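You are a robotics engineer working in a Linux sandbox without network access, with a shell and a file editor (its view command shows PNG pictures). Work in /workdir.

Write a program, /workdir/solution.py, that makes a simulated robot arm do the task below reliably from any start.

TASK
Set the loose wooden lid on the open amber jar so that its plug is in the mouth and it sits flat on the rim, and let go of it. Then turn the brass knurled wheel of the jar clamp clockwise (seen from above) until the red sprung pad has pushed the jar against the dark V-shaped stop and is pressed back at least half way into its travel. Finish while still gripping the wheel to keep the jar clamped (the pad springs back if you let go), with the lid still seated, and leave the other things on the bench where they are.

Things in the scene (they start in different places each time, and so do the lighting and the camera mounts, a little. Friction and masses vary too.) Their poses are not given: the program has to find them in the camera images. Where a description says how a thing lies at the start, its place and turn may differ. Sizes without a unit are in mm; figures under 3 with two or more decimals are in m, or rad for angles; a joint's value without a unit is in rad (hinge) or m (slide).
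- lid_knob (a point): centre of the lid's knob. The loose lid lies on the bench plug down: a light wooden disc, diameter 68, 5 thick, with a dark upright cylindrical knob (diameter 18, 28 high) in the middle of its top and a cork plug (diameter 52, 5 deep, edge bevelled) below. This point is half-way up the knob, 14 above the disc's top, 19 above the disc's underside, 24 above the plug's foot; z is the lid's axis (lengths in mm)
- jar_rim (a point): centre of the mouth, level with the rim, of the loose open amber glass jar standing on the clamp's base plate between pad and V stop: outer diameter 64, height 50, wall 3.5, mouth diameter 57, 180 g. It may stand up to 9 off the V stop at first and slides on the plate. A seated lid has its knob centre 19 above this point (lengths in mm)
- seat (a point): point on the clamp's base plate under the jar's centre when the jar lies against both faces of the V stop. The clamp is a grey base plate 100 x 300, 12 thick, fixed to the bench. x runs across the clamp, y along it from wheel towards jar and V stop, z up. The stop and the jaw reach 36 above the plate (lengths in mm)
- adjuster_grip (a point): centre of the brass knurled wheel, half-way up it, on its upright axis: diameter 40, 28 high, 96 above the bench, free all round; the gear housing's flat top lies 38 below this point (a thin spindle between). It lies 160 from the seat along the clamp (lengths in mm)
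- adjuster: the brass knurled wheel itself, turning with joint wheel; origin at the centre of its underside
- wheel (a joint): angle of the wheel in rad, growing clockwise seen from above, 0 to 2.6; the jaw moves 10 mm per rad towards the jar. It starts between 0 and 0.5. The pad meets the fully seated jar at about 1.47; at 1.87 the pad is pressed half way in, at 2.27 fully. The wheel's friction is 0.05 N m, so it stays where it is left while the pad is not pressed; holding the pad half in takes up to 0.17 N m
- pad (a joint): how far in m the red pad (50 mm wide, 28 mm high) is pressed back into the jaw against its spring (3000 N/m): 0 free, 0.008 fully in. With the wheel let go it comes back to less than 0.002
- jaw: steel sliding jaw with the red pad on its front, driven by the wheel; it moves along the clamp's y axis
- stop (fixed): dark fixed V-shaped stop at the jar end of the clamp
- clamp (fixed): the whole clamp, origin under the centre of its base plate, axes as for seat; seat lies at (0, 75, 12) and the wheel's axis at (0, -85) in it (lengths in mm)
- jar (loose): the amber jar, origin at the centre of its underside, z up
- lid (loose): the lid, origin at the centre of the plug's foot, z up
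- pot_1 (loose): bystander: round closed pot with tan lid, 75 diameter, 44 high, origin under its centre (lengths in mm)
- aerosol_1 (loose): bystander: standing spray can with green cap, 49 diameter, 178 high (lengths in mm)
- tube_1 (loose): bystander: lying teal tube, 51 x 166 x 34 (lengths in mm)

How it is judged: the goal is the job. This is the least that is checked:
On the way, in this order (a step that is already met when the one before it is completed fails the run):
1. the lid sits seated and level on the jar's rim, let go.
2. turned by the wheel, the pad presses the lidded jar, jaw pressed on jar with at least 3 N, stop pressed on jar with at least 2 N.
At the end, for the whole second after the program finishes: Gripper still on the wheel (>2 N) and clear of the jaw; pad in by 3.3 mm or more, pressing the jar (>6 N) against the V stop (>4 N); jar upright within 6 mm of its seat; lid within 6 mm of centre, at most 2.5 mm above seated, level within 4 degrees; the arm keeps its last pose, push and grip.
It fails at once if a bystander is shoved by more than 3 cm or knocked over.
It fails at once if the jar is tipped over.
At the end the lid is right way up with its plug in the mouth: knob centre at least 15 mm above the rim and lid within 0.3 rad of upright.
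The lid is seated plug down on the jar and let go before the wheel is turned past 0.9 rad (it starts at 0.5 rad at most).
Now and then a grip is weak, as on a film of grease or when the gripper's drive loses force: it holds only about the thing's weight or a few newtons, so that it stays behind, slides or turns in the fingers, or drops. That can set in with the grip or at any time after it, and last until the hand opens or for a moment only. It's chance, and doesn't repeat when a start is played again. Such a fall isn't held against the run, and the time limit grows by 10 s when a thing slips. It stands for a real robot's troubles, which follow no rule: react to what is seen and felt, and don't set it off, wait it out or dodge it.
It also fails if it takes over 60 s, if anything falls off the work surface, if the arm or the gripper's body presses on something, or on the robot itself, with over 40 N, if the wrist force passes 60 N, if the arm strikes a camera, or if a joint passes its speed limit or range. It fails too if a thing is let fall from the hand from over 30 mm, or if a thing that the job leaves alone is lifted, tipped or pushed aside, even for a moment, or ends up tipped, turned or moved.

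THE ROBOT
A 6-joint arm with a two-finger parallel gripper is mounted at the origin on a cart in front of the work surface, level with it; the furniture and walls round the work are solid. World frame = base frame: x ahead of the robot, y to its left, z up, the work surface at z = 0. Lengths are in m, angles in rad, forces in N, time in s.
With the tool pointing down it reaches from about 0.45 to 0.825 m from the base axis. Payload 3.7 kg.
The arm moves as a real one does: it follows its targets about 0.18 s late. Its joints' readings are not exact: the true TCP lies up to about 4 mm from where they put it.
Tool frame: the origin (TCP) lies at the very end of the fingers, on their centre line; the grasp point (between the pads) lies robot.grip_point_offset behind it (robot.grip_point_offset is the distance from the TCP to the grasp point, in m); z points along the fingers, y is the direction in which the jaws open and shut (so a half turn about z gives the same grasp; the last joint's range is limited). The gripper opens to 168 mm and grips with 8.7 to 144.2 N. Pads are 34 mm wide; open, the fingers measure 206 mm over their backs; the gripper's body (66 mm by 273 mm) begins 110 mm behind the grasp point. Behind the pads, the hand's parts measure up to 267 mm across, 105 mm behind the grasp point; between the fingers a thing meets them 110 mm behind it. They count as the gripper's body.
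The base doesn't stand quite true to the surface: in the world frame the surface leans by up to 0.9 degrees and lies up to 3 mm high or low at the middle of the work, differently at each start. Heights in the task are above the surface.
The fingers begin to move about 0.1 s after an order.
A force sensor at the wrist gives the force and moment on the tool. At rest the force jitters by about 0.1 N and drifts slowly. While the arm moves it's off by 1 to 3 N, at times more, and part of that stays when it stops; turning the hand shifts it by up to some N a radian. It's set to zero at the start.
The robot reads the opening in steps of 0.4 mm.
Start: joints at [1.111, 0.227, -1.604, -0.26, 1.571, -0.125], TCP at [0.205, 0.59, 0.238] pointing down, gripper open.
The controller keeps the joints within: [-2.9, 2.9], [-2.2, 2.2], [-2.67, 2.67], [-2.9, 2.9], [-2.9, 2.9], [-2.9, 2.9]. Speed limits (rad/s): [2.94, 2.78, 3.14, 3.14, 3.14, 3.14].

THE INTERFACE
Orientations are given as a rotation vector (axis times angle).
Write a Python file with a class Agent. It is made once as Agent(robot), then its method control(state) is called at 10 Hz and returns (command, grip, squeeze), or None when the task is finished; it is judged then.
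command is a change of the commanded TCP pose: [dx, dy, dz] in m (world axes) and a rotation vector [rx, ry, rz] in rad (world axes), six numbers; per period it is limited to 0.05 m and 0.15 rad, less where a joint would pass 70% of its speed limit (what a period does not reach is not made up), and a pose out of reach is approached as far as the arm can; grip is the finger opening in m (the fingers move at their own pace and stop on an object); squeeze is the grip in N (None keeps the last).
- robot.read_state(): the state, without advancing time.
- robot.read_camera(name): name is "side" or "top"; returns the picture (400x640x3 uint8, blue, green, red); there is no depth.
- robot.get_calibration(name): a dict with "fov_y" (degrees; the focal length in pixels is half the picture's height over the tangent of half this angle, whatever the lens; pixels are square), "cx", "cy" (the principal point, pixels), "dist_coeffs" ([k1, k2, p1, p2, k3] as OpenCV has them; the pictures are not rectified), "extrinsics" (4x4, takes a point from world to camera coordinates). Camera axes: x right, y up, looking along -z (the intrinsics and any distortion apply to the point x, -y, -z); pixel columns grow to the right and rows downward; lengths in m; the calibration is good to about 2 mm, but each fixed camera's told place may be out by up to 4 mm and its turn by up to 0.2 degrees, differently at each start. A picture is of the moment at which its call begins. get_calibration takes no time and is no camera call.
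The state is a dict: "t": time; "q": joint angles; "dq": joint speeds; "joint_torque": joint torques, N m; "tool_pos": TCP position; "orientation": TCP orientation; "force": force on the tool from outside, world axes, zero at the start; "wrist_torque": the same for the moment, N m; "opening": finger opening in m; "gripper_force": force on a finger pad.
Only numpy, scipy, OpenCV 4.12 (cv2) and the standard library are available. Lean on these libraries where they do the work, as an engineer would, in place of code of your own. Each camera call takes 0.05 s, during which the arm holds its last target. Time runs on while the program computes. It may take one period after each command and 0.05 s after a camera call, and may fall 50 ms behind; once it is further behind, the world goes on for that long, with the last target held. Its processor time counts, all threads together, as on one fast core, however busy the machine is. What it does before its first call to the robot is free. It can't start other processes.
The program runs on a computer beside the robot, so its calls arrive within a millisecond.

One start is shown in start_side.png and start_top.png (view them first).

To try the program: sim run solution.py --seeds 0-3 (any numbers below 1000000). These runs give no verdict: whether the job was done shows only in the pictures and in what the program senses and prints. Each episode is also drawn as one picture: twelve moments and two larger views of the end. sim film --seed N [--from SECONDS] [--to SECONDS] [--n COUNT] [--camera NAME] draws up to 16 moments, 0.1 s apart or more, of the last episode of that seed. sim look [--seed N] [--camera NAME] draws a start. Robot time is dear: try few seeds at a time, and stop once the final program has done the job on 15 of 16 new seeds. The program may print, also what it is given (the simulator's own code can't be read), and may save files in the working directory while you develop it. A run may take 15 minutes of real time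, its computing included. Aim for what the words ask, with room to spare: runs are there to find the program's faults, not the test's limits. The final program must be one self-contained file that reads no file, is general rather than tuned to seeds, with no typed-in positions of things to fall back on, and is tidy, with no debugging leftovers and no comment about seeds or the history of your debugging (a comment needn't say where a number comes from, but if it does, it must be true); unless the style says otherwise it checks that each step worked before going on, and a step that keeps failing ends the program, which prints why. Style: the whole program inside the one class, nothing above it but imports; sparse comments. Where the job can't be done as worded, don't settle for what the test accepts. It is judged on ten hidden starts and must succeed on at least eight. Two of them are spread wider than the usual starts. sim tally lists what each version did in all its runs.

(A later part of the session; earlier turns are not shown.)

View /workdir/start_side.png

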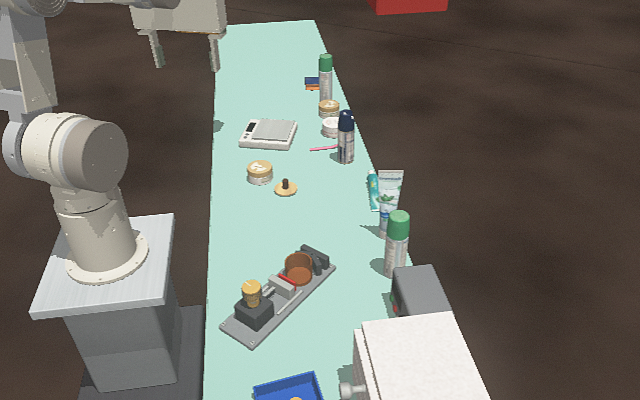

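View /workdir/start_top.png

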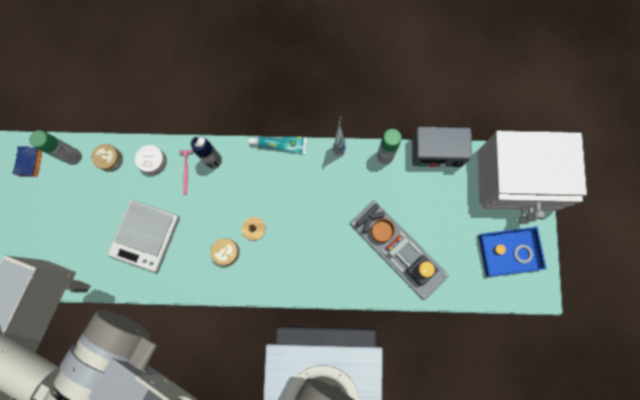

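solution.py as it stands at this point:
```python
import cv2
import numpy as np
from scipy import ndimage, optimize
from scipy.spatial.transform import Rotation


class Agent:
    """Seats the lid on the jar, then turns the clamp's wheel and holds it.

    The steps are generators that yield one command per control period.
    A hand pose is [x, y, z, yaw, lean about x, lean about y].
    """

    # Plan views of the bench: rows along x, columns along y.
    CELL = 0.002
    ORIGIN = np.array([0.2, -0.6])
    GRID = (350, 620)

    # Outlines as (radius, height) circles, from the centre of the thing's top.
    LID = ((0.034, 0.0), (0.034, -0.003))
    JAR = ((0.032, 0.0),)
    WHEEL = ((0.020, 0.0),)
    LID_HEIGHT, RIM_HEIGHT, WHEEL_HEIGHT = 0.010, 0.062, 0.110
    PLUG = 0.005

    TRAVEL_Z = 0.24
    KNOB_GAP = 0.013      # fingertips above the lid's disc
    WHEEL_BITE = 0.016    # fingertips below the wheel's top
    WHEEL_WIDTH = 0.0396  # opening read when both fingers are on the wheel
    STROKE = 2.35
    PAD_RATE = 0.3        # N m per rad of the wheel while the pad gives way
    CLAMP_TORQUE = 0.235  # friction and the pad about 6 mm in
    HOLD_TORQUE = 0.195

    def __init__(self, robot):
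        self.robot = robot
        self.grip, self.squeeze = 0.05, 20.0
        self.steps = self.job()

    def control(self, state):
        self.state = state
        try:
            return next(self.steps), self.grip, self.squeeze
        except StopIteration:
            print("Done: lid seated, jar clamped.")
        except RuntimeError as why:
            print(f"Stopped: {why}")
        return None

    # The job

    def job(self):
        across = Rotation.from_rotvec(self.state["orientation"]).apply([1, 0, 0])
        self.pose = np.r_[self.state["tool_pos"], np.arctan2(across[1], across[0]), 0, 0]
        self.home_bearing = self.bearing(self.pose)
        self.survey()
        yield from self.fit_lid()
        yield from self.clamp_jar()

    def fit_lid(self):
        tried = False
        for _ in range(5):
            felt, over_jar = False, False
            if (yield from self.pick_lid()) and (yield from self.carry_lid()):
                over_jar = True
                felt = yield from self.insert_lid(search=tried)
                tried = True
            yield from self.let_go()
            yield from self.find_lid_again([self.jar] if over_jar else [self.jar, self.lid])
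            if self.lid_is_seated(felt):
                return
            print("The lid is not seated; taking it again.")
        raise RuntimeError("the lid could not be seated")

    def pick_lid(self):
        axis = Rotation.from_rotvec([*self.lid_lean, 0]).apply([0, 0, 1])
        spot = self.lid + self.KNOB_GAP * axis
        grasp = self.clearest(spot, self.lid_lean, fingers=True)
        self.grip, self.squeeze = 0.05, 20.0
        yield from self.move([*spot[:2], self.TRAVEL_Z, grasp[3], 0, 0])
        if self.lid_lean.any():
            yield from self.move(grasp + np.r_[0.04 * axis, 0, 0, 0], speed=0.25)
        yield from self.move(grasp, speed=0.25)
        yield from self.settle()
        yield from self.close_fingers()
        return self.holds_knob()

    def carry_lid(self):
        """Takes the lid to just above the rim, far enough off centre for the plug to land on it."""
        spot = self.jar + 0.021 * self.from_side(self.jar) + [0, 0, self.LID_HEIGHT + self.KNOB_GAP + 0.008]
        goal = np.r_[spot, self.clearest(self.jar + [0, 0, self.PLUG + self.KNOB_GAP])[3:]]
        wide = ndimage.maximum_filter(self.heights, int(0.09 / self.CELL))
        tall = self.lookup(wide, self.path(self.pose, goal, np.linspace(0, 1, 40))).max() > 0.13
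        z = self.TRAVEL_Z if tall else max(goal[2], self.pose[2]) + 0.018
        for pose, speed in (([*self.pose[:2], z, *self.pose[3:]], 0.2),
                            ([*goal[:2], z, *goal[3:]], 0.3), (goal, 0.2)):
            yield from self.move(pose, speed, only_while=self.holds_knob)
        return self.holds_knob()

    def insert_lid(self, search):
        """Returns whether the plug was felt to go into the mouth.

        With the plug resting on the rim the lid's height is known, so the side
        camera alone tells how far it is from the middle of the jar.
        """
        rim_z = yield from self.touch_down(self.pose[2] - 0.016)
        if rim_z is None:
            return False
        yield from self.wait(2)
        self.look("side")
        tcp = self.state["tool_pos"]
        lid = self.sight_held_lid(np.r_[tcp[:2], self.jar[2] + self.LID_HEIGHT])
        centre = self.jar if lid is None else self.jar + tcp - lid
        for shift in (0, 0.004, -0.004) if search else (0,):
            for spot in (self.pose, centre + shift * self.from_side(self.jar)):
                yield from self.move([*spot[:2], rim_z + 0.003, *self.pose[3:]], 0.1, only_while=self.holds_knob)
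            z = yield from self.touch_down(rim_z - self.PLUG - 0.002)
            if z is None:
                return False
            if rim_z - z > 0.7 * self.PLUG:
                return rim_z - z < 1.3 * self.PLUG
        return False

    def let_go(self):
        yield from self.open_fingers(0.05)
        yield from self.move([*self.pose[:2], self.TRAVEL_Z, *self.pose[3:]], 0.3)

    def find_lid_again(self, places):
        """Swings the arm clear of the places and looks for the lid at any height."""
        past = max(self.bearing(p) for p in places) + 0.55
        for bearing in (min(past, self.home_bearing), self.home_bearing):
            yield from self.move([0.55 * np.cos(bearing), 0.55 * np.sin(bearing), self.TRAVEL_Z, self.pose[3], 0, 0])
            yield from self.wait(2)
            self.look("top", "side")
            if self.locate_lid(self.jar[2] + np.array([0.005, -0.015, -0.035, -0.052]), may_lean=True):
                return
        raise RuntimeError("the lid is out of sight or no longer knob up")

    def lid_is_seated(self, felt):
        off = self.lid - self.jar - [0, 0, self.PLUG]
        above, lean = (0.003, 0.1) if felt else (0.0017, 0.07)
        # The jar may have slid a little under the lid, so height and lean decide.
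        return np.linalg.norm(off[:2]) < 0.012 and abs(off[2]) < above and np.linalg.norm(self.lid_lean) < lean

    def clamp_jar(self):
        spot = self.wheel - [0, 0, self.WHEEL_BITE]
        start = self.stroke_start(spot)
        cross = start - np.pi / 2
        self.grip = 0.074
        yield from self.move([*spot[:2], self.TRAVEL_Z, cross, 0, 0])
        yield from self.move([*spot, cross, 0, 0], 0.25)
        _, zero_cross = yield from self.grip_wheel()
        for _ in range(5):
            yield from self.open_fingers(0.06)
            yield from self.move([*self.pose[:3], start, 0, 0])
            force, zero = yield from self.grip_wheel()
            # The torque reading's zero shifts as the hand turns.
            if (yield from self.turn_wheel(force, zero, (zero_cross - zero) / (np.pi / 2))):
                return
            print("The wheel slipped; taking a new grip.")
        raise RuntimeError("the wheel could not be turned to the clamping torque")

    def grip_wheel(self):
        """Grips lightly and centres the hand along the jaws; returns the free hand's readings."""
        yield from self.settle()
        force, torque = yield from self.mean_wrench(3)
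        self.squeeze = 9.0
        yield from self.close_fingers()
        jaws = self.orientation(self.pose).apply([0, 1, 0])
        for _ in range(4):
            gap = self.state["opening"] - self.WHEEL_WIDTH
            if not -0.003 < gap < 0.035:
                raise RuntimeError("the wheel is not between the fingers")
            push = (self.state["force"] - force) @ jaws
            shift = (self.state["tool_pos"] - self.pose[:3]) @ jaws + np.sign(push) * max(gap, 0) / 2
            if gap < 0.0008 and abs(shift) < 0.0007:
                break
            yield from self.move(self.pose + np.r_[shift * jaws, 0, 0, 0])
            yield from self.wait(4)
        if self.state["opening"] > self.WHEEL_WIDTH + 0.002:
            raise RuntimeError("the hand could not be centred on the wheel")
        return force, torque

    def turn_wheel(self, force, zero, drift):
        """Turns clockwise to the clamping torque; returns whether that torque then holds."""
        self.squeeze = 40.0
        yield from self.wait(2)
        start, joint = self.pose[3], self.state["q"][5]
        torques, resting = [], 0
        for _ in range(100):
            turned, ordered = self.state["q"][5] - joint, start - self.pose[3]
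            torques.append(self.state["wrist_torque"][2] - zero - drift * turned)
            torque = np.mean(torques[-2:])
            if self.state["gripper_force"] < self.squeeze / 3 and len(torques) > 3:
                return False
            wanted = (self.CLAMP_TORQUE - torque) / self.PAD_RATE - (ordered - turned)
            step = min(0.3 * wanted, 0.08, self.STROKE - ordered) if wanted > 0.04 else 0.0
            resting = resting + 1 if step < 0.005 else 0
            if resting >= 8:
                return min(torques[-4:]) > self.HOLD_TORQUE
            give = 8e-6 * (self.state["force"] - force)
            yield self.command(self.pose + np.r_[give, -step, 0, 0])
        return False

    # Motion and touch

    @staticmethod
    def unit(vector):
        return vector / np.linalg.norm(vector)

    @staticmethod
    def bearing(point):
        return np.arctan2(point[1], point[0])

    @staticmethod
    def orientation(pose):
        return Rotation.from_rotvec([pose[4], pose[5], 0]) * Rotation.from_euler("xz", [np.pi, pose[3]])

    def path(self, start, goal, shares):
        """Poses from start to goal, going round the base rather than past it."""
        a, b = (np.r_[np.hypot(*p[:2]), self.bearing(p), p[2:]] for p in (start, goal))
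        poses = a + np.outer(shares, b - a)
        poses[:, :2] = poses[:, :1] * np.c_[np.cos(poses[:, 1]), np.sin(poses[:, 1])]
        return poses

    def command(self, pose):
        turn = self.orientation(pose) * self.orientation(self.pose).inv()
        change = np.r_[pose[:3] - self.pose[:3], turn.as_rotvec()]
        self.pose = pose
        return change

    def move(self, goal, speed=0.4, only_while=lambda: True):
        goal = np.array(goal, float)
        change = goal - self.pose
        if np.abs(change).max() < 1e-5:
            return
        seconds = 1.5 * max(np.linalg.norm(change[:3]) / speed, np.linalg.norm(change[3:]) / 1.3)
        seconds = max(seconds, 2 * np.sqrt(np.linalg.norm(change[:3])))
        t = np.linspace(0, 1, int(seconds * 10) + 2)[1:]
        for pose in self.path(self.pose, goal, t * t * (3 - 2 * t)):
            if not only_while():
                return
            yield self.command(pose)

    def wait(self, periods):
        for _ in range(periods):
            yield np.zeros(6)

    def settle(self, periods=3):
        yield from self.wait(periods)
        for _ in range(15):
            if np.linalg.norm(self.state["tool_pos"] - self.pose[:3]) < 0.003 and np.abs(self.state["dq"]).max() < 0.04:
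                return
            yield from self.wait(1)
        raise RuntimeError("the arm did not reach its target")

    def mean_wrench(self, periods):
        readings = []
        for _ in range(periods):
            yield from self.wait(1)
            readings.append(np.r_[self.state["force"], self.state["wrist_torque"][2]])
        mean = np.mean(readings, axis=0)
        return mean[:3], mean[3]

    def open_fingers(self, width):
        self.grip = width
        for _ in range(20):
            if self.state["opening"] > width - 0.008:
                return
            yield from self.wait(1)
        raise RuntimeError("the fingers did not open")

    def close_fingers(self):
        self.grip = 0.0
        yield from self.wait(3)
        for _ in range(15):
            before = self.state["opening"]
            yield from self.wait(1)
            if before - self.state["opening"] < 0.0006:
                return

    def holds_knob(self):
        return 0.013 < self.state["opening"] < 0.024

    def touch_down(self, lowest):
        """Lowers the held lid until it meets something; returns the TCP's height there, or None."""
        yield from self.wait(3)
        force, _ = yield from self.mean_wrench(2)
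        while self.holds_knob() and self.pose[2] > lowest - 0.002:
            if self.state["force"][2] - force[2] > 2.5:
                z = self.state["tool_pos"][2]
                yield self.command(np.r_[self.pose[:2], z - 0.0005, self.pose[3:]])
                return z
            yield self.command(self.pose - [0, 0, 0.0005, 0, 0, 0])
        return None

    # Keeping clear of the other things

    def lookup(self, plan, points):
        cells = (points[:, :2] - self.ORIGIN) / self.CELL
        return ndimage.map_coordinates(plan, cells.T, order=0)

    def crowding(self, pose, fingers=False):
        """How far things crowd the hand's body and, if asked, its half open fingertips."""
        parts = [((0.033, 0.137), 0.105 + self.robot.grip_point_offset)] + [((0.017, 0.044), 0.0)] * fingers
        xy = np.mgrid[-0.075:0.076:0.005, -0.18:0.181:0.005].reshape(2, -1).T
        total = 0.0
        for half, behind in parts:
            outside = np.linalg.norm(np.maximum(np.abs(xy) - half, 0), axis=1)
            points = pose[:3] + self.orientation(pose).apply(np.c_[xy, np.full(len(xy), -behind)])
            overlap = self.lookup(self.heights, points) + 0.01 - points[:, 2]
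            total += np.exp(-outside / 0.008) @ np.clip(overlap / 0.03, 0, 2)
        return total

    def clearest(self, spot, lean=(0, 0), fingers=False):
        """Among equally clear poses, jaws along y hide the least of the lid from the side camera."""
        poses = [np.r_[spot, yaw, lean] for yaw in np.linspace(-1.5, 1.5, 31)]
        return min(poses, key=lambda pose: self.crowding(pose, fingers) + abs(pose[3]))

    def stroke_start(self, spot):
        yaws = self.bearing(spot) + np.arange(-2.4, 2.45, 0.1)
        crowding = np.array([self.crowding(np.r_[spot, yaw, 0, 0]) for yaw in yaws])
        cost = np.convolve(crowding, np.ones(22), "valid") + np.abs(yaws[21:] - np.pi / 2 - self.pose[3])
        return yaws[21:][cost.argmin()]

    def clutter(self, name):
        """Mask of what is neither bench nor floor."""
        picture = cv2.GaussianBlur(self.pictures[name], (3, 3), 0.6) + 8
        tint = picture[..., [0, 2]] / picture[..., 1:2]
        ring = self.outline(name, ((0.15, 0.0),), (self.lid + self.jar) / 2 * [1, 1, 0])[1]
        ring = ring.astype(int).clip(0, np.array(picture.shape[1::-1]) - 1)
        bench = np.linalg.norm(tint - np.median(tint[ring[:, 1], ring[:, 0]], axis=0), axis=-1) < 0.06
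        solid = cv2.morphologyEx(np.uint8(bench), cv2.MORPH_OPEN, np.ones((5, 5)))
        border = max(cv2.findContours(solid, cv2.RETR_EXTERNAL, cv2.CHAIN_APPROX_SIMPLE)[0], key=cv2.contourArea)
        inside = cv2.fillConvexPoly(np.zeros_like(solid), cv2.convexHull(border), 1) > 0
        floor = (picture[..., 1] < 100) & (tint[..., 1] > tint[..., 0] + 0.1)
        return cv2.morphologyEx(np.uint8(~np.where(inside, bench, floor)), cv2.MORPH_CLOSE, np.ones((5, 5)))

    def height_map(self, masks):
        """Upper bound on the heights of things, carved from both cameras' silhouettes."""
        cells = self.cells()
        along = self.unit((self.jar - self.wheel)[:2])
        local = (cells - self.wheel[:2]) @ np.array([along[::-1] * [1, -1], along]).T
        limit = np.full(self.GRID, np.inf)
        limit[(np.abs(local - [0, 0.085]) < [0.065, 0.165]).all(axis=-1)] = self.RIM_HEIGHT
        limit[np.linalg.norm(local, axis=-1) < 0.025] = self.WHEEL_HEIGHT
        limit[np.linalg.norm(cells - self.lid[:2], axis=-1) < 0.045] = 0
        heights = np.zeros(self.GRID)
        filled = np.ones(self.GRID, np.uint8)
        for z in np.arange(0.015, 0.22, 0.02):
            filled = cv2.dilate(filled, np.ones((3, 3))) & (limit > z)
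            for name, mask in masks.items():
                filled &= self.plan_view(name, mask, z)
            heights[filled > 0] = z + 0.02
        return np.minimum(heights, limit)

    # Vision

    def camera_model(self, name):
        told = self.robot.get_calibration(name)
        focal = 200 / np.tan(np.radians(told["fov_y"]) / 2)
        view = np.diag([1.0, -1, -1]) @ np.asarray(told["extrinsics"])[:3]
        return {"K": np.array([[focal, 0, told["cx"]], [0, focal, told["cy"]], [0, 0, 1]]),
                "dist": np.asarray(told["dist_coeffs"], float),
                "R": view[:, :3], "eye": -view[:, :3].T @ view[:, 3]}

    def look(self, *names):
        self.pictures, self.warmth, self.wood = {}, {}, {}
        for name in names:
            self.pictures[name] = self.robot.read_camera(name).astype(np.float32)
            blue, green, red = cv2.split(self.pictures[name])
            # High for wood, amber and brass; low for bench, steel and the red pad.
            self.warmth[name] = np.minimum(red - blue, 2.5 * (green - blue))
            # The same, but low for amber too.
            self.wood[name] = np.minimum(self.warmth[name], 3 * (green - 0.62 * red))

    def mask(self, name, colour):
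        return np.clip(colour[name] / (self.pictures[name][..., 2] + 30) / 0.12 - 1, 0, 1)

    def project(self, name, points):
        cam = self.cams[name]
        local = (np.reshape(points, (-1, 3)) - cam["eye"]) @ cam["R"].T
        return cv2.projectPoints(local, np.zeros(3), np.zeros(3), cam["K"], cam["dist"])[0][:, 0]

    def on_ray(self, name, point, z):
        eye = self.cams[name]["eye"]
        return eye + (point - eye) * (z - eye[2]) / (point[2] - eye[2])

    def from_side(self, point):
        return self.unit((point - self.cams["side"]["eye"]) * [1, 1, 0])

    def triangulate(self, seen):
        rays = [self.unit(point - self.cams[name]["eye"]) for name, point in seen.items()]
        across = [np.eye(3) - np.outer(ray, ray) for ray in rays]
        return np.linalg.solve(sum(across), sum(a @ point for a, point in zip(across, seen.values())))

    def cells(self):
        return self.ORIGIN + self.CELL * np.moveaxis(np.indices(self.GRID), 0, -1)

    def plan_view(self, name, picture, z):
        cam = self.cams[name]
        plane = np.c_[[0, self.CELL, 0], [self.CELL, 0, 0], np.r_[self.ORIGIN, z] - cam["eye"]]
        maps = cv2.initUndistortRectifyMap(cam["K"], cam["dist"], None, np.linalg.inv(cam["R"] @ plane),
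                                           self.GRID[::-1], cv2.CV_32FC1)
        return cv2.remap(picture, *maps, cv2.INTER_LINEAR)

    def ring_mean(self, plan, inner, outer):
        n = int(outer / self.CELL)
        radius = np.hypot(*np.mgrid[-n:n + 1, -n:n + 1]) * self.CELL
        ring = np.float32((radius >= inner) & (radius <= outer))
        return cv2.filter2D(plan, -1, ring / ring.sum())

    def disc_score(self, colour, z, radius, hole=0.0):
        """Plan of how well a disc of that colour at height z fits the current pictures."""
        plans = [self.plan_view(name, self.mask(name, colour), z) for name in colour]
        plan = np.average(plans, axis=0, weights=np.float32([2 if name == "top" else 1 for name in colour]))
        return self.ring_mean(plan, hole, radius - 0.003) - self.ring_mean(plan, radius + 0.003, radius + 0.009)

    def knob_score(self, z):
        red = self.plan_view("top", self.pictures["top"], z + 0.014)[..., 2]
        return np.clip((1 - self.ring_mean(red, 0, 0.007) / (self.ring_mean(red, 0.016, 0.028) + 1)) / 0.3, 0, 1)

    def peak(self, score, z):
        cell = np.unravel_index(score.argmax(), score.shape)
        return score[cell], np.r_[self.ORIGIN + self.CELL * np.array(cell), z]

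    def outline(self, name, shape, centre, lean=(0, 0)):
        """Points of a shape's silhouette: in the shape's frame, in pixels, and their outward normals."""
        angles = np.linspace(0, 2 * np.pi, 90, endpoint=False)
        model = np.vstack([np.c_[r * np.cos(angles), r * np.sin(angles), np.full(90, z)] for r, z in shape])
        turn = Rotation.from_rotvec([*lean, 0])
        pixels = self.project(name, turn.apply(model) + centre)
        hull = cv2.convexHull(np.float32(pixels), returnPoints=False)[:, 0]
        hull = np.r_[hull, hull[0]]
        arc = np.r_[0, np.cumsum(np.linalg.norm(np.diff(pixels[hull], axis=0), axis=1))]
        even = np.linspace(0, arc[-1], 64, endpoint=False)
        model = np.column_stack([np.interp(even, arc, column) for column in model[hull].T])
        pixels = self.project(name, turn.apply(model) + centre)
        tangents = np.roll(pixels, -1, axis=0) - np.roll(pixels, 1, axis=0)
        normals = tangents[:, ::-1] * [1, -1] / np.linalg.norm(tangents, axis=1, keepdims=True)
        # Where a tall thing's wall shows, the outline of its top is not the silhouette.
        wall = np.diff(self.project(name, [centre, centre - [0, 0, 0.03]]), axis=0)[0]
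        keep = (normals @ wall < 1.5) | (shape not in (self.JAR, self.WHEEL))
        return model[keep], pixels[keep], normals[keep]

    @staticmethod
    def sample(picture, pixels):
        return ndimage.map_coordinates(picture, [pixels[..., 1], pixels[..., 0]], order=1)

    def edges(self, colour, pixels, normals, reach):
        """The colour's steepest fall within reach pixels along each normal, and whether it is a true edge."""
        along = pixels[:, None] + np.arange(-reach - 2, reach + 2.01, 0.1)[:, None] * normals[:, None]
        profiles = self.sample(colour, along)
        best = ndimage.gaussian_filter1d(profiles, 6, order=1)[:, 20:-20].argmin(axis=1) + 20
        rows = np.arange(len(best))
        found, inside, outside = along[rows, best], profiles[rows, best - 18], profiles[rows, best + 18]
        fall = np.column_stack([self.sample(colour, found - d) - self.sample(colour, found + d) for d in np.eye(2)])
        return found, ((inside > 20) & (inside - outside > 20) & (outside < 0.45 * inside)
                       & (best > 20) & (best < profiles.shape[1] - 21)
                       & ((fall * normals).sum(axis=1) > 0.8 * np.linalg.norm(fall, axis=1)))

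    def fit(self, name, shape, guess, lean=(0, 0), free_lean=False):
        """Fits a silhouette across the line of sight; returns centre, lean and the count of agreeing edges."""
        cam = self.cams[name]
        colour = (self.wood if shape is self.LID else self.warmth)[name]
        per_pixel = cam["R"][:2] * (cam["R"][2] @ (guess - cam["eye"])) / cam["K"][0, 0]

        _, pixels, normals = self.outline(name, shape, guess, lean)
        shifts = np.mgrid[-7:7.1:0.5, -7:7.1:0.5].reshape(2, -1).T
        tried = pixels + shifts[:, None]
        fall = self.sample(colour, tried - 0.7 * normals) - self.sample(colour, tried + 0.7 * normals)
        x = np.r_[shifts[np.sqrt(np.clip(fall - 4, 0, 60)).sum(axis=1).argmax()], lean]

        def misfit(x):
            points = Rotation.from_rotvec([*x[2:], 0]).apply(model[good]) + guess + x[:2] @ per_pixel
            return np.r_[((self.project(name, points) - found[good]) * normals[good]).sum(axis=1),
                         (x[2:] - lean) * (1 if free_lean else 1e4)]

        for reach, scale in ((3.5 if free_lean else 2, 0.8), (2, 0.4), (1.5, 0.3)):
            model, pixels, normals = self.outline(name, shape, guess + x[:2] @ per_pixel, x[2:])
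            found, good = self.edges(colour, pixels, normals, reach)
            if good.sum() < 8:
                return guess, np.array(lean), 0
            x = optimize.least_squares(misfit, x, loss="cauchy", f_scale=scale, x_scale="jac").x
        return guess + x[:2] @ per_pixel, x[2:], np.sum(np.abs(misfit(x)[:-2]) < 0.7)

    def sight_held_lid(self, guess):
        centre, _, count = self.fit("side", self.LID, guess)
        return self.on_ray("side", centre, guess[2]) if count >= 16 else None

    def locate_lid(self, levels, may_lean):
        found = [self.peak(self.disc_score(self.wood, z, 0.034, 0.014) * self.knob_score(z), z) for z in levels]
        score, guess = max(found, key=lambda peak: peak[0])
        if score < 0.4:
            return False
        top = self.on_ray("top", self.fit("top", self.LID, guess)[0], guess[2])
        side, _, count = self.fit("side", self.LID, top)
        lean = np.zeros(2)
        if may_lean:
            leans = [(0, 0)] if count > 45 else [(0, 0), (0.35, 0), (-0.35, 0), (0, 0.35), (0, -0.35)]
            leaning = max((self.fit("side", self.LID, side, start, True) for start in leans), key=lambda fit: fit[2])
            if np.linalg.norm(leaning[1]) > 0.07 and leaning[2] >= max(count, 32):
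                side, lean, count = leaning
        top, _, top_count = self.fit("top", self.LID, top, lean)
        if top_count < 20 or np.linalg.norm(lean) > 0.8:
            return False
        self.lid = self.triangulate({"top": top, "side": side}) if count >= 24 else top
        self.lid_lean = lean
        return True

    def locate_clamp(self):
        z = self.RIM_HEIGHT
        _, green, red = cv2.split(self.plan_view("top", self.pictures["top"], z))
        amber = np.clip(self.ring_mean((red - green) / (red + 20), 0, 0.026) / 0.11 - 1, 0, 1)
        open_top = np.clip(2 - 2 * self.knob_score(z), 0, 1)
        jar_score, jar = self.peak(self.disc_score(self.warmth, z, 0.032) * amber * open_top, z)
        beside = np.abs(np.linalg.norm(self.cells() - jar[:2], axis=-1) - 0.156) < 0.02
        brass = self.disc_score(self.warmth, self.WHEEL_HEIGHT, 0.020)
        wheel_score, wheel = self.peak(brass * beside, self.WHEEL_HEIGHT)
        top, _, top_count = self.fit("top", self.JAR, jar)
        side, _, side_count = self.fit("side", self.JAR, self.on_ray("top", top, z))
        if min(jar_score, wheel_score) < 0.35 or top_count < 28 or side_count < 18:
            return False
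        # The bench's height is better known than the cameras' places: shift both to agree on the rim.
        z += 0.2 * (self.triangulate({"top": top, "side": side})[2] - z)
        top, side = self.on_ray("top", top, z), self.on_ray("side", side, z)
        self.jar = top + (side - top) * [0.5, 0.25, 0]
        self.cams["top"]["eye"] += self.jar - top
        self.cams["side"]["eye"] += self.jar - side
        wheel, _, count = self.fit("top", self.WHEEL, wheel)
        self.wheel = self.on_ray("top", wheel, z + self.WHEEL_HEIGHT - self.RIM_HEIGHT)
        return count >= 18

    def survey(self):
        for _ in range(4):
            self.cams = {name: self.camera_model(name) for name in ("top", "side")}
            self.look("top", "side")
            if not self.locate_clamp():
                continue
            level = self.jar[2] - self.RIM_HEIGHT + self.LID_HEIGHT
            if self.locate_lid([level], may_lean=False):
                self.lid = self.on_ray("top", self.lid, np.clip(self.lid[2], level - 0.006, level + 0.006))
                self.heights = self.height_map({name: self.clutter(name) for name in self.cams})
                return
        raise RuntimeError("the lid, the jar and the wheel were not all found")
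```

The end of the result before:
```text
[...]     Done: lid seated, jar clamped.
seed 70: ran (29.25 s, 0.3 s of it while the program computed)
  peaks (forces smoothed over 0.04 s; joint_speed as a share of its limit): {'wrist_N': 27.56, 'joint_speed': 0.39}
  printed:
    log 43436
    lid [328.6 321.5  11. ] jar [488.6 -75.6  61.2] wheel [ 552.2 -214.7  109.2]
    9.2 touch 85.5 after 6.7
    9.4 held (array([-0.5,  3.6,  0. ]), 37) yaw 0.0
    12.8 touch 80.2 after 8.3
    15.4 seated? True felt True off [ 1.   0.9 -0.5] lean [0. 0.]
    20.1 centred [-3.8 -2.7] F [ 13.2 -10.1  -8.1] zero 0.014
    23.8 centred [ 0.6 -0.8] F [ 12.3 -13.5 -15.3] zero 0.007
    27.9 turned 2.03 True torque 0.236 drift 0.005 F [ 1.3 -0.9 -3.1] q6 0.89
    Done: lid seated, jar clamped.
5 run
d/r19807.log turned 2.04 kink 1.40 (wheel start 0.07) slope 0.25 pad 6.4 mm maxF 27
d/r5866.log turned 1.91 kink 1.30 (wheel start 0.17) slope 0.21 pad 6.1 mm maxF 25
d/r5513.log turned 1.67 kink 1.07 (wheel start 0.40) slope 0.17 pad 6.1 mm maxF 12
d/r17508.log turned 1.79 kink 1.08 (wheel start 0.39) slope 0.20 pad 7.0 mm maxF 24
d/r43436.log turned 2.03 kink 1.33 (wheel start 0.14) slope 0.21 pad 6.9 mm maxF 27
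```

```bash
cd /workdir; python3 - <<'E'
t=open('solution.py').read()
def rep(a,b,n=1):
    global t
    assert t.count(a)==n,a
    t=t.replace(a,b)
rep("""        force, _ = yield from self.mean_wrench(2)
        while""","""        force, _ = yield from self.mean_wrench(2)
        free = min(force[2], 6.0)  # any more is a lid that already touches
        while""")
rep("""self.state["force"][2] - force[2] > 2.5""","""self.state["force"][2] - free > 2.5""")
rep("0.05, 20.0","0.05, 16.0",2)
rep("""            print("Done: lid seated, jar clamped.")""","""            print("Done.")""")
rep("""            if self.lid_is_seated(felt):
""","""            if self.lid_is_seated(felt):
                across, above = 1000 * self.lid_offset()
                print(f"Lid seated: {across:.1f} mm from where the jar was seen, height off by {above:.1f} mm.")
""")
rep("""    def lid_is_seated(self, felt):
        off = self.lid - self.jar - [0, 0, self.PLUG]
        above, lean = (0.003, 0.1) if felt else (0.0017, 0.07)
""","""    def lid_offset(self):
        off = self.lid - self.jar
        return np.array([np.hypot(*off[:2]), off[2] - self.PLUG])

    def lid_is_seated(self, felt):
        across, above = self.lid_offset()
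        most_above, most_lean = (0.003, 0.1) if felt else (0.0017, 0.07)
""")
rep("np.linalg.norm(off[:2]) < 0.012 and abs(off[2]) < above and np.linalg.norm(self.lid_lean) < lean","across < 0.012 and abs(above) < most_above and np.linalg.norm(self.lid_lean) < most_lean")
rep("""            if resting >= 8:
""","""            if resting >= 8:
                print(f"Wheel turned by {turned:.2f} rad, held with {torque:.3f} N m.")
""")
open('solution.py','w').write(t)
E
cat solution.py; awk 'length>120' solution.py
```

```text
import cv2
import numpy as np
from scipy import ndimage, optimize
from scipy.spatial.transform import Rotation


class Agent:
    """Seats the lid on the jar, then turns the clamp's wheel and holds it.

    The steps are generators that yield one command per control period.
    A hand pose is [x, y, z, yaw, lean about x, lean about y].
    """

    # Plan views of the bench: rows along x, columns along y.
    CELL = 0.002
    ORIGIN = np.array([0.2, -0.6])
    GRID = (350, 620)

    # Outlines as (radius, height) circles, from the centre of the thing's top.
    LID = ((0.034, 0.0), (0.034, -0.003))
    JAR = ((0.032, 0.0),)
    WHEEL = ((0.020, 0.0),)
    LID_HEIGHT, RIM_HEIGHT, WHEEL_HEIGHT = 0.010, 0.062, 0.110
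    PLUG = 0.005

    TRAVEL_Z = 0.24
    KNOB_GAP = 0.013      # fingertips above the lid's disc
    WHEEL_BITE = 0.016    # fingertips below the wheel's top
    WHEEL_WIDTH = 0.0396  # opening read when both fingers are on the wheel
    STROKE = 2.35
    PAD_RATE = 0.3        # N m per rad of the wheel while the pad gives way
    CLAMP_TORQUE = 0.235  # friction and the pad about 6 mm in
    HOLD_TORQUE = 0.195

    def __init__(self, robot):
        self.robot = robot
        self.grip, self.squeeze = 0.05, 16.0
        self.steps = self.job()

    def control(self, state):
        self.state = state
        try:
            return next(self.steps), self.grip, self.squeeze
        except StopIteration:
            print("Done.")
        except RuntimeError as why:
            print(f"Stopped: {why}")
        return None

    # The job

    def job(self):
        across = Rotation.from_rotvec(self.state["orientation"]).apply([1, 0, 0])
        self.pose = np.r_[self.state["tool_pos"], np.arctan2(across[1], across[0]), 0, 0]
        self.home_bearing = self.bearing(self.pose)
        self.survey()
        yield from self.fit_lid()
        yield from self.clamp_jar()

    def fit_lid(self):
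        tried = False
        for _ in range(5):
            felt, over_jar = False, False
            if (yield from self.pick_lid()) and (yield from self.carry_lid()):
                over_jar = True
                felt = yield from self.insert_lid(search=tried)
                tried = True
            yield from self.let_go()
            yield from self.find_lid_again([self.jar] if over_jar else [self.jar, self.lid])
            if self.lid_is_seated(felt):
                across, above = 1000 * self.lid_offset()
                print(f"Lid seated: {across:.1f} mm from where the jar was seen, height off by {above:.1f} mm.")
                return
            print("The lid is not seated; taking it again.")
        raise RuntimeError("the lid could not be seated")

    def pick_lid(self):
        axis = Rotation.from_rotvec([*self.lid_lean, 0]).apply([0, 0, 1])
        spot = self.lid + self.KNOB_GAP * axis
        grasp = self.clearest(spot, self.lid_lean, fingers=True)
        self.grip, self.squeeze = 0.05, 16.0
        yield from self.move([*spot[:2], self.TRAVEL_Z, grasp[3], 0, 0])
        if self.lid_lean.any():
            yield from self.move(grasp + np.r_[0.04 * axis, 0, 0, 0], speed=0.25)
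        yield from self.move(grasp, speed=0.25)
        yield from self.settle()
        yield from self.close_fingers()
        return self.holds_knob()

    def carry_lid(self):
        """Takes the lid to just above the rim, far enough off centre for the plug to land on it."""
        spot = self.jar + 0.021 * self.from_side(self.jar) + [0, 0, self.LID_HEIGHT + self.KNOB_GAP + 0.008]
        goal = np.r_[spot, self.clearest(self.jar + [0, 0, self.PLUG + self.KNOB_GAP])[3:]]
        wide = ndimage.maximum_filter(self.heights, int(0.09 / self.CELL))
        tall = self.lookup(wide, self.path(self.pose, goal, np.linspace(0, 1, 40))).max() > 0.13
        z = self.TRAVEL_Z if tall else max(goal[2], self.pose[2]) + 0.018
        for pose, speed in (([*self.pose[:2], z, *self.pose[3:]], 0.2),
                            ([*goal[:2], z, *goal[3:]], 0.3), (goal, 0.2)):
            yield from self.move(pose, speed, only_while=self.holds_knob)
        return self.holds_knob()

    def insert_lid(self, search):
        """Returns whether the plug was felt to go into the mouth.

        With the plug resting on the rim the lid's height is known, so the side
        camera alone tells how far it is from the middle of the jar.
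        """
        rim_z = yield from self.touch_down(self.pose[2] - 0.016)
        if rim_z is None:
            return False
        yield from self.wait(2)
        self.look("side")
        tcp = self.state["tool_pos"]
        lid = self.sight_held_lid(np.r_[tcp[:2], self.jar[2] + self.LID_HEIGHT])
        centre = self.jar if lid is None else self.jar + tcp - lid
        for shift in (0, 0.004, -0.004) if search else (0,):
            for spot in (self.pose, centre + shift * self.from_side(self.jar)):
                yield from self.move([*spot[:2], rim_z + 0.003, *self.pose[3:]], 0.1, only_while=self.holds_knob)
            z = yield from self.touch_down(rim_z - self.PLUG - 0.002)
            if z is None:
                return False
            if rim_z - z > 0.7 * self.PLUG:
                return rim_z - z < 1.3 * self.PLUG
        return False

    def let_go(self):
        yield from self.open_fingers(0.05)
        yield from self.move([*self.pose[:2], self.TRAVEL_Z, *self.pose[3:]], 0.3)

    def find_lid_again(self, places):
        """Swings the arm clear of the places and looks for the lid at any height."""
        past = max(self.bearing(p) for p in places) + 0.55
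        for bearing in (min(past, self.home_bearing), self.home_bearing):
            yield from self.move([0.55 * np.cos(bearing), 0.55 * np.sin(bearing), self.TRAVEL_Z, self.pose[3], 0, 0])
            yield from self.wait(2)
            self.look("top", "side")
            if self.locate_lid(self.jar[2] + np.array([0.005, -0.015, -0.035, -0.052]), may_lean=True):
                return
        raise RuntimeError("the lid is out of sight or no longer knob up")

    def lid_offset(self):
        off = self.lid - self.jar
        return np.array([np.hypot(*off[:2]), off[2] - self.PLUG])

    def lid_is_seated(self, felt):
        across, above = self.lid_offset()
        most_above, most_lean = (0.003, 0.1) if felt else (0.0017, 0.07)
        # The jar may have slid a little under the lid, so height and lean decide.
        return across < 0.012 and abs(above) < most_above and np.linalg.norm(self.lid_lean) < most_lean

    def clamp_jar(self):
        spot = self.wheel - [0, 0, self.WHEEL_BITE]
        start = self.stroke_start(spot)
        cross = start - np.pi / 2
        self.grip = 0.074
        yield from self.move([*spot[:2], self.TRAVEL_Z, cross, 0, 0])
        yield from self.move([*spot, cross, 0, 0], 0.25)
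        _, zero_cross = yield from self.grip_wheel()
        for _ in range(5):
            yield from self.open_fingers(0.06)
            yield from self.move([*self.pose[:3], start, 0, 0])
            force, zero = yield from self.grip_wheel()
            # The torque reading's zero shifts as the hand turns.
            if (yield from self.turn_wheel(force, zero, (zero_cross - zero) / (np.pi / 2))):
                return
            print("The wheel slipped; taking a new grip.")
        raise RuntimeError("the wheel could not be turned to the clamping torque")

    def grip_wheel(self):
        """Grips lightly and centres the hand along the jaws; returns the free hand's readings."""
        yield from self.settle()
        force, torque = yield from self.mean_wrench(3)
        self.squeeze = 9.0
        yield from self.close_fingers()
        jaws = self.orientation(self.pose).apply([0, 1, 0])
        for _ in range(4):
            gap = self.state["opening"] - self.WHEEL_WIDTH
            if not -0.003 < gap < 0.035:
                raise RuntimeError("the wheel is not between the fingers")
            push = (self.state["force"] - force) @ jaws
            shift = (self.state["tool_pos"] - self.pose[:3]) @ jaws + np.sign(push) * max(gap, 0) / 2
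            if gap < 0.0008 and abs(shift) < 0.0007:
                break
            yield from self.move(self.pose + np.r_[shift * jaws, 0, 0, 0])
            yield from self.wait(4)
        if self.state["opening"] > self.WHEEL_WIDTH + 0.002:
            raise RuntimeError("the hand could not be centred on the wheel")
        return force, torque

    def turn_wheel(self, force, zero, drift):
        """Turns clockwise to the clamping torque; returns whether that torque then holds."""
        self.squeeze = 40.0
        yield from self.wait(2)
        start, joint = self.pose[3], self.state["q"][5]
        torques, resting = [], 0
        for _ in range(100):
            turned, ordered = self.state["q"][5] - joint, start - self.pose[3]
            torques.append(self.state["wrist_torque"][2] - zero - drift * turned)
            torque = np.mean(torques[-2:])
            if self.state["gripper_force"] < self.squeeze / 3 and len(torques) > 3:
                return False
            wanted = (self.CLAMP_TORQUE - torque) / self.PAD_RATE - (ordered - turned)
            step = min(0.3 * wanted, 0.08, self.STROKE - ordered) if wanted > 0.04 else 0.0
            resting = resting + 1 if step < 0.005 else 0
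            if resting >= 8:
                print(f"Wheel turned by {turned:.2f} rad, held with {torque:.3f} N m.")
                return min(torques[-4:]) > self.HOLD_TORQUE
            give = 8e-6 * (self.state["force"] - force)
            yield self.command(self.pose + np.r_[give, -step, 0, 0])
        return False

    # Motion and touch

    @staticmethod
    def unit(vector):
        return vector / np.linalg.norm(vector)

    @staticmethod
    def bearing(point):
        return np.arctan2(point[1], point[0])

    @staticmethod
    def orientation(pose):
        return Rotation.from_rotvec([pose[4], pose[5], 0]) * Rotation.from_euler("xz", [np.pi, pose[3]])

    def path(self, start, goal, shares):
        """Poses from start to goal, going round the base rather than past it."""
        a, b = (np.r_[np.hypot(*p[:2]), self.bearing(p), p[2:]] for p in (start, goal))
        poses = a + np.outer(shares, b - a)
        poses[:, :2] = poses[:, :1] * np.c_[np.cos(poses[:, 1]), np.sin(poses[:, 1])]
        return poses

    def command(self, pose):
        turn = self.orientation(pose) * self.orientation(self.pose).inv()
        change = np.r_[pose[:3] - self.pose[:3], turn.as_rotvec()]
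        self.pose = pose
        return change

    def move(self, goal, speed=0.4, only_while=lambda: True):
        goal = np.array(goal, float)
        change = goal - self.pose
        if np.abs(change).max() < 1e-5:
            return
        seconds = 1.5 * max(np.linalg.norm(change[:3]) / speed, np.linalg.norm(change[3:]) / 1.3)
        seconds = max(seconds, 2 * np.sqrt(np.linalg.norm(change[:3])))
        t = np.linspace(0, 1, int(seconds * 10) + 2)[1:]
        for pose in self.path(self.pose, goal, t * t * (3 - 2 * t)):
            if not only_while():
                return
            yield self.command(pose)

    def wait(self, periods):
        for _ in range(periods):
            yield np.zeros(6)

    def settle(self, periods=3):
        yield from self.wait(periods)
        for _ in range(15):
            if np.linalg.norm(self.state["tool_pos"] - self.pose[:3]) < 0.003 and np.abs(self.state["dq"]).max() < 0.04:
                return
            yield from self.wait(1)
        raise RuntimeError("the arm did not reach its target")

    def mean_wrench(self, periods):
        readings = []
        for _ in range(periods):
            yield from self.wait(1)
            readings.append(np.r_[self.state["force"], self.state["wrist_torque"][2]])
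        mean = np.mean(readings, axis=0)
        return mean[:3], mean[3]

    def open_fingers(self, width):
        self.grip = width
        for _ in range(20):
            if self.state["opening"] > width - 0.008:
                return
            yield from self.wait(1)
        raise RuntimeError("the fingers did not open")

    def close_fingers(self):
        self.grip = 0.0
        yield from self.wait(3)
        for _ in range(15):
            before = self.state["opening"]
            yield from self.wait(1)
            if before - self.state["opening"] < 0.0006:
                return

    def holds_knob(self):
        return 0.013 < self.state["opening"] < 0.024

    def touch_down(self, lowest):
        """Lowers the held lid until it meets something; returns the TCP's height there, or None."""
        yield from self.wait(3)
        force, _ = yield from self.mean_wrench(2)
        free = min(force[2], 6.0)  # any more is a lid that already touches
        while self.holds_knob() and self.pose[2] > lowest - 0.002:
            if self.state["force"][2] - free > 2.5:
                z = self.state["tool_pos"][2]
                yield self.command(np.r_[self.pose[:2], z - 0.0005, self.pose[3:]])
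                return z
            yield self.command(self.pose - [0, 0, 0.0005, 0, 0, 0])
        return None

    # Keeping clear of the other things

    def lookup(self, plan, points):
        cells = (points[:, :2] - self.ORIGIN) / self.CELL
        return ndimage.map_coordinates(plan, cells.T, order=0)

    def crowding(self, pose, fingers=False):
        """How far things crowd the hand's body and, if asked, its half open fingertips."""
        parts = [((0.033, 0.137), 0.105 + self.robot.grip_point_offset)] + [((0.017, 0.044), 0.0)] * fingers
        xy = np.mgrid[-0.075:0.076:0.005, -0.18:0.181:0.005].reshape(2, -1).T
        total = 0.0
        for half, behind in parts:
            outside = np.linalg.norm(np.maximum(np.abs(xy) - half, 0), axis=1)
            points = pose[:3] + self.orientation(pose).apply(np.c_[xy, np.full(len(xy), -behind)])
            overlap = self.lookup(self.heights, points) + 0.01 - points[:, 2]
            total += np.exp(-outside / 0.008) @ np.clip(overlap / 0.03, 0, 2)
        return total

    def clearest(self, spot, lean=(0, 0), fingers=False):
        """Among equally clear poses, jaws along y hide the least of the lid from the side camera."""
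        poses = [np.r_[spot, yaw, lean] for yaw in np.linspace(-1.5, 1.5, 31)]
        return min(poses, key=lambda pose: self.crowding(pose, fingers) + abs(pose[3]))

    def stroke_start(self, spot):
        yaws = self.bearing(spot) + np.arange(-2.4, 2.45, 0.1)
        crowding = np.array([self.crowding(np.r_[spot, yaw, 0, 0]) for yaw in yaws])
        cost = np.convolve(crowding, np.ones(22), "valid") + np.abs(yaws[21:] - np.pi / 2 - self.pose[3])
        return yaws[21:][cost.argmin()]

    def clutter(self, name):
        """Mask of what is neither bench nor floor."""
        picture = cv2.GaussianBlur(self.pictures[name], (3, 3), 0.6) + 8
        tint = picture[..., [0, 2]] / picture[..., 1:2]
        ring = self.outline(name, ((0.15, 0.0),), (self.lid + self.jar) / 2 * [1, 1, 0])[1]
        ring = ring.astype(int).clip(0, np.array(picture.shape[1::-1]) - 1)
        bench = np.linalg.norm(tint - np.median(tint[ring[:, 1], ring[:, 0]], axis=0), axis=-1) < 0.06
        solid = cv2.morphologyEx(np.uint8(bench), cv2.MORPH_OPEN, np.ones((5, 5)))
        border = max(cv2.findContours(solid, cv2.RETR_EXTERNAL, cv2.CHAIN_APPROX_SIMPLE)[0], key=cv2.contourArea)
        inside = cv2.fillConvexPoly(np.zeros_like(solid), cv2.convexHull(border), 1) > 0
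        floor = (picture[..., 1] < 100) & (tint[..., 1] > tint[..., 0] + 0.1)
        return cv2.morphologyEx(np.uint8(~np.where(inside, bench, floor)), cv2.MORPH_CLOSE, np.ones((5, 5)))

    def height_map(self, masks):
        """Upper bound on the heights of things, carved from both cameras' silhouettes."""
        cells = self.cells()
        along = self.unit((self.jar - self.wheel)[:2])
        local = (cells - self.wheel[:2]) @ np.array([along[::-1] * [1, -1], along]).T
        limit = np.full(self.GRID, np.inf)
        limit[(np.abs(local - [0, 0.085]) < [0.065, 0.165]).all(axis=-1)] = self.RIM_HEIGHT
        limit[np.linalg.norm(local, axis=-1) < 0.025] = self.WHEEL_HEIGHT
        limit[np.linalg.norm(cells - self.lid[:2], axis=-1) < 0.045] = 0
        heights = np.zeros(self.GRID)
        filled = np.ones(self.GRID, np.uint8)
        for z in np.arange(0.015, 0.22, 0.02):
            filled = cv2.dilate(filled, np.ones((3, 3))) & (limit > z)
            for name, mask in masks.items():
                filled &= self.plan_view(name, mask, z)
            heights[filled > 0] = z + 0.02
        return np.minimum(heights, limit)

    # Vision

    def camera_model(self, name):
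        told = self.robot.get_calibration(name)
        focal = 200 / np.tan(np.radians(told["fov_y"]) / 2)
        view = np.diag([1.0, -1, -1]) @ np.asarray(told["extrinsics"])[:3]
        return {"K": np.array([[focal, 0, told["cx"]], [0, focal, told["cy"]], [0, 0, 1]]),
                "dist": np.asarray(told["dist_coeffs"], float),
                "R": view[:, :3], "eye": -view[:, :3].T @ view[:, 3]}

    def look(self, *names):
        self.pictures, self.warmth, self.wood = {}, {}, {}
        for name in names:
            self.pictures[name] = self.robot.read_camera(name).astype(np.float32)
            blue, green, red = cv2.split(self.pictures[name])
            # High for wood, amber and brass; low for bench, steel and the red pad.
            self.warmth[name] = np.minimum(red - blue, 2.5 * (green - blue))
            # The same, but low for amber too.
            self.wood[name] = np.minimum(self.warmth[name], 3 * (green - 0.62 * red))

    def mask(self, name, colour):
        return np.clip(colour[name] / (self.pictures[name][..., 2] + 30) / 0.12 - 1, 0, 1)

    def project(self, name, points):
        cam = self.cams[name]
        local = (np.reshape(points, (-1, 3)) - cam["eye"]) @ cam["R"].T
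        return cv2.projectPoints(local, np.zeros(3), np.zeros(3), cam["K"], cam["dist"])[0][:, 0]

    def on_ray(self, name, point, z):
        eye = self.cams[name]["eye"]
        return eye + (point - eye) * (z - eye[2]) / (point[2] - eye[2])

    def from_side(self, point):
        return self.unit((point - self.cams["side"]["eye"]) * [1, 1, 0])

    def triangulate(self, seen):
        rays = [self.unit(point - self.cams[name]["eye"]) for name, point in seen.items()]
        across = [np.eye(3) - np.outer(ray, ray) for ray in rays]
        return np.linalg.solve(sum(across), sum(a @ point for a, point in zip(across, seen.values())))

    def cells(self):
        return self.ORIGIN + self.CELL * np.moveaxis(np.indices(self.GRID), 0, -1)

    def plan_view(self, name, picture, z):
        cam = self.cams[name]
        plane = np.c_[[0, self.CELL, 0], [self.CELL, 0, 0], np.r_[self.ORIGIN, z] - cam["eye"]]
        maps = cv2.initUndistortRectifyMap(cam["K"], cam["dist"], None, np.linalg.inv(cam["R"] @ plane),
                                           self.GRID[::-1], cv2.CV_32FC1)
        return cv2.remap(picture, *maps, cv2.INTER_LINEAR)

    def ring_mean(self, plan, inner, outer):
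        n = int(outer / self.CELL)
        radius = np.hypot(*np.mgrid[-n:n + 1, -n:n + 1]) * self.CELL
        ring = np.float32((radius >= inner) & (radius <= outer))
        return cv2.filter2D(plan, -1, ring / ring.sum())

    def disc_score(self, colour, z, radius, hole=0.0):
        """Plan of how well a disc of that colour at height z fits the current pictures."""
        plans = [self.plan_view(name, self.mask(name, colour), z) for name in colour]
        plan = np.average(plans, axis=0, weights=np.float32([2 if name == "top" else 1 for name in colour]))
        return self.ring_mean(plan, hole, radius - 0.003) - self.ring_mean(plan, radius + 0.003, radius + 0.009)

    def knob_score(self, z):
        red = self.plan_view("top", self.pictures["top"], z + 0.014)[..., 2]
        return np.clip((1 - self.ring_mean(red, 0, 0.007) / (self.ring_mean(red, 0.016, 0.028) + 1)) / 0.3, 0, 1)

    def peak(self, score, z):
        cell = np.unravel_index(score.argmax(), score.shape)
        return score[cell], np.r_[self.ORIGIN + self.CELL * np.array(cell), z]

    def outline(self, name, shape, centre, lean=(0, 0)):
        """Points of a shape's silhouette: in the shape's frame, in pixels, and their outward normals."""
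        angles = np.linspace(0, 2 * np.pi, 90, endpoint=False)
        model = np.vstack([np.c_[r * np.cos(angles), r * np.sin(angles), np.full(90, z)] for r, z in shape])
        turn = Rotation.from_rotvec([*lean, 0])
        pixels = self.project(name, turn.apply(model) + centre)
        hull = cv2.convexHull(np.float32(pixels), returnPoints=False)[:, 0]
        hull = np.r_[hull, hull[0]]
        arc = np.r_[0, np.cumsum(np.linalg.norm(np.diff(pixels[hull], axis=0), axis=1))]
        even = np.linspace(0, arc[-1], 64, endpoint=False)
        model = np.column_stack([np.interp(even, arc, column) for column in model[hull].T])
        pixels = self.project(name, turn.apply(model) + centre)
        tangents = np.roll(pixels, -1, axis=0) - np.roll(pixels, 1, axis=0)
        normals = tangents[:, ::-1] * [1, -1] / np.linalg.norm(tangents, axis=1, keepdims=True)
        # Where a tall thing's wall shows, the outline of its top is not the silhouette.
        wall = np.diff(self.project(name, [centre, centre - [0, 0, 0.03]]), axis=0)[0]
        keep = (normals @ wall < 1.5) | (shape not in (self.JAR, self.WHEEL))
        return model[keep], pixels[keep], normals[keep]

    @staticmethod
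    def sample(picture, pixels):
        return ndimage.map_coordinates(picture, [pixels[..., 1], pixels[..., 0]], order=1)

    def edges(self, colour, pixels, normals, reach):
        """The colour's steepest fall within reach pixels along each normal, and whether it is a true edge."""
        along = pixels[:, None] + np.arange(-reach - 2, reach + 2.01, 0.1)[:, None] * normals[:, None]
        profiles = self.sample(colour, along)
        best = ndimage.gaussian_filter1d(profiles, 6, order=1)[:, 20:-20].argmin(axis=1) + 20
        rows = np.arange(len(best))
        found, inside, outside = along[rows, best], profiles[rows, best - 18], profiles[rows, best + 18]
        fall = np.column_stack([self.sample(colour, found - d) - self.sample(colour, found + d) for d in np.eye(2)])
        return found, ((inside > 20) & (inside - outside > 20) & (outside < 0.45 * inside)
                       & (best > 20) & (best < profiles.shape[1] - 21)
                       & ((fall * normals).sum(axis=1) > 0.8 * np.linalg.norm(fall, axis=1)))

    def fit(self, name, shape, guess, lean=(0, 0), free_lean=False):
        """Fits a silhouette across the line of sight; returns centre, lean and the count of agreeing edges."""
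        cam = self.cams[name]
        colour = (self.wood if shape is self.LID else self.warmth)[name]
        per_pixel = cam["R"][:2] * (cam["R"][2] @ (guess - cam["eye"])) / cam["K"][0, 0]

        _, pixels, normals = self.outline(name, shape, guess, lean)
        shifts = np.mgrid[-7:7.1:0.5, -7:7.1:0.5].reshape(2, -1).T
        tried = pixels + shifts[:, None]
        fall = self.sample(colour, tried - 0.7 * normals) - self.sample(colour, tried + 0.7 * normals)
        x = np.r_[shifts[np.sqrt(np.clip(fall - 4, 0, 60)).sum(axis=1).argmax()], lean]

        def misfit(x):
            points = Rotation.from_rotvec([*x[2:], 0]).apply(model[good]) + guess + x[:2] @ per_pixel
            return np.r_[((self.project(name, points) - found[good]) * normals[good]).sum(axis=1),
                         (x[2:] - lean) * (1 if free_lean else 1e4)]

        for reach, scale in ((3.5 if free_lean else 2, 0.8), (2, 0.4), (1.5, 0.3)):
            model, pixels, normals = self.outline(name, shape, guess + x[:2] @ per_pixel, x[2:])
            found, good = self.edges(colour, pixels, normals, reach)
            if good.sum() < 8:
                return guess, np.array(lean), 0
            x = optimize.least_squares(misfit, x, loss="cauchy", f_scale=scale, x_scale="jac").x
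        return guess + x[:2] @ per_pixel, x[2:], np.sum(np.abs(misfit(x)[:-2]) < 0.7)

    def sight_held_lid(self, guess):
        centre, _, count = self.fit("side", self.LID, guess)
        return self.on_ray("side", centre, guess[2]) if count >= 16 else None

    def locate_lid(self, levels, may_lean):
        found = [self.peak(self.disc_score(self.wood, z, 0.034, 0.014) * self.knob_score(z), z) for z in levels]
        score, guess = max(found, key=lambda peak: peak[0])
        if score < 0.4:
            return False
        top = self.on_ray("top", self.fit("top", self.LID, guess)[0], guess[2])
        side, _, count = self.fit("side", self.LID, top)
        lean = np.zeros(2)
        if may_lean:
            leans = [(0, 0)] if count > 45 else [(0, 0), (0.35, 0), (-0.35, 0), (0, 0.35), (0, -0.35)]
            leaning = max((self.fit("side", self.LID, side, start, True) for start in leans), key=lambda fit: fit[2])
            if np.linalg.norm(leaning[1]) > 0.07 and leaning[2] >= max(count, 32):
                side, lean, count = leaning
        top, _, top_count = self.fit("top", self.LID, top, lean)
        if top_count < 20 or np.linalg.norm(lean) > 0.8:
            return False
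        self.lid = self.triangulate({"top": top, "side": side}) if count >= 24 else top
        self.lid_lean = lean
        return True

    def locate_clamp(self):
        z = self.RIM_HEIGHT
        _, green, red = cv2.split(self.plan_view("top", self.pictures["top"], z))
        amber = np.clip(self.ring_mean((red - green) / (red + 20), 0, 0.026) / 0.11 - 1, 0, 1)
        open_top = np.clip(2 - 2 * self.knob_score(z), 0, 1)
        jar_score, jar = self.peak(self.disc_score(self.warmth, z, 0.032) * amber * open_top, z)
        beside = np.abs(np.linalg.norm(self.cells() - jar[:2], axis=-1) - 0.156) < 0.02
        brass = self.disc_score(self.warmth, self.WHEEL_HEIGHT, 0.020)
        wheel_score, wheel = self.peak(brass * beside, self.WHEEL_HEIGHT)
        top, _, top_count = self.fit("top", self.JAR, jar)
        side, _, side_count = self.fit("side", self.JAR, self.on_ray("top", top, z))
        if min(jar_score, wheel_score) < 0.35 or top_count < 28 or side_count < 18:
            return False
        # The bench's height is better known than the cameras' places: shift both to agree on the rim.
        z += 0.2 * (self.triangulate({"top": top, "side": side})[2] - z)
        top, side = self.on_ray("top", top, z), self.on_ray("side", side, z)
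        self.jar = top + (side - top) * [0.5, 0.25, 0]
        self.cams["top"]["eye"] += self.jar - top
        self.cams["side"]["eye"] += self.jar - side
        wheel, _, count = self.fit("top", self.WHEEL, wheel)
        self.wheel = self.on_ray("top", wheel, z + self.WHEEL_HEIGHT - self.RIM_HEIGHT)
        return count >= 18

    def survey(self):
        for _ in range(4):
            self.cams = {name: self.camera_model(name) for name in ("top", "side")}
            self.look("top", "side")
            if not self.locate_clamp():
                continue
            level = self.jar[2] - self.RIM_HEIGHT + self.LID_HEIGHT
            if self.locate_lid([level], may_lean=False):
                self.lid = self.on_ray("top", self.lid, np.clip(self.lid[2], level - 0.006, level + 0.006))
                self.heights = self.height_map({name: self.clutter(name) for name in self.cams})
                return
        raise RuntimeError("the lid, the jar and the wheel were not all found")
```

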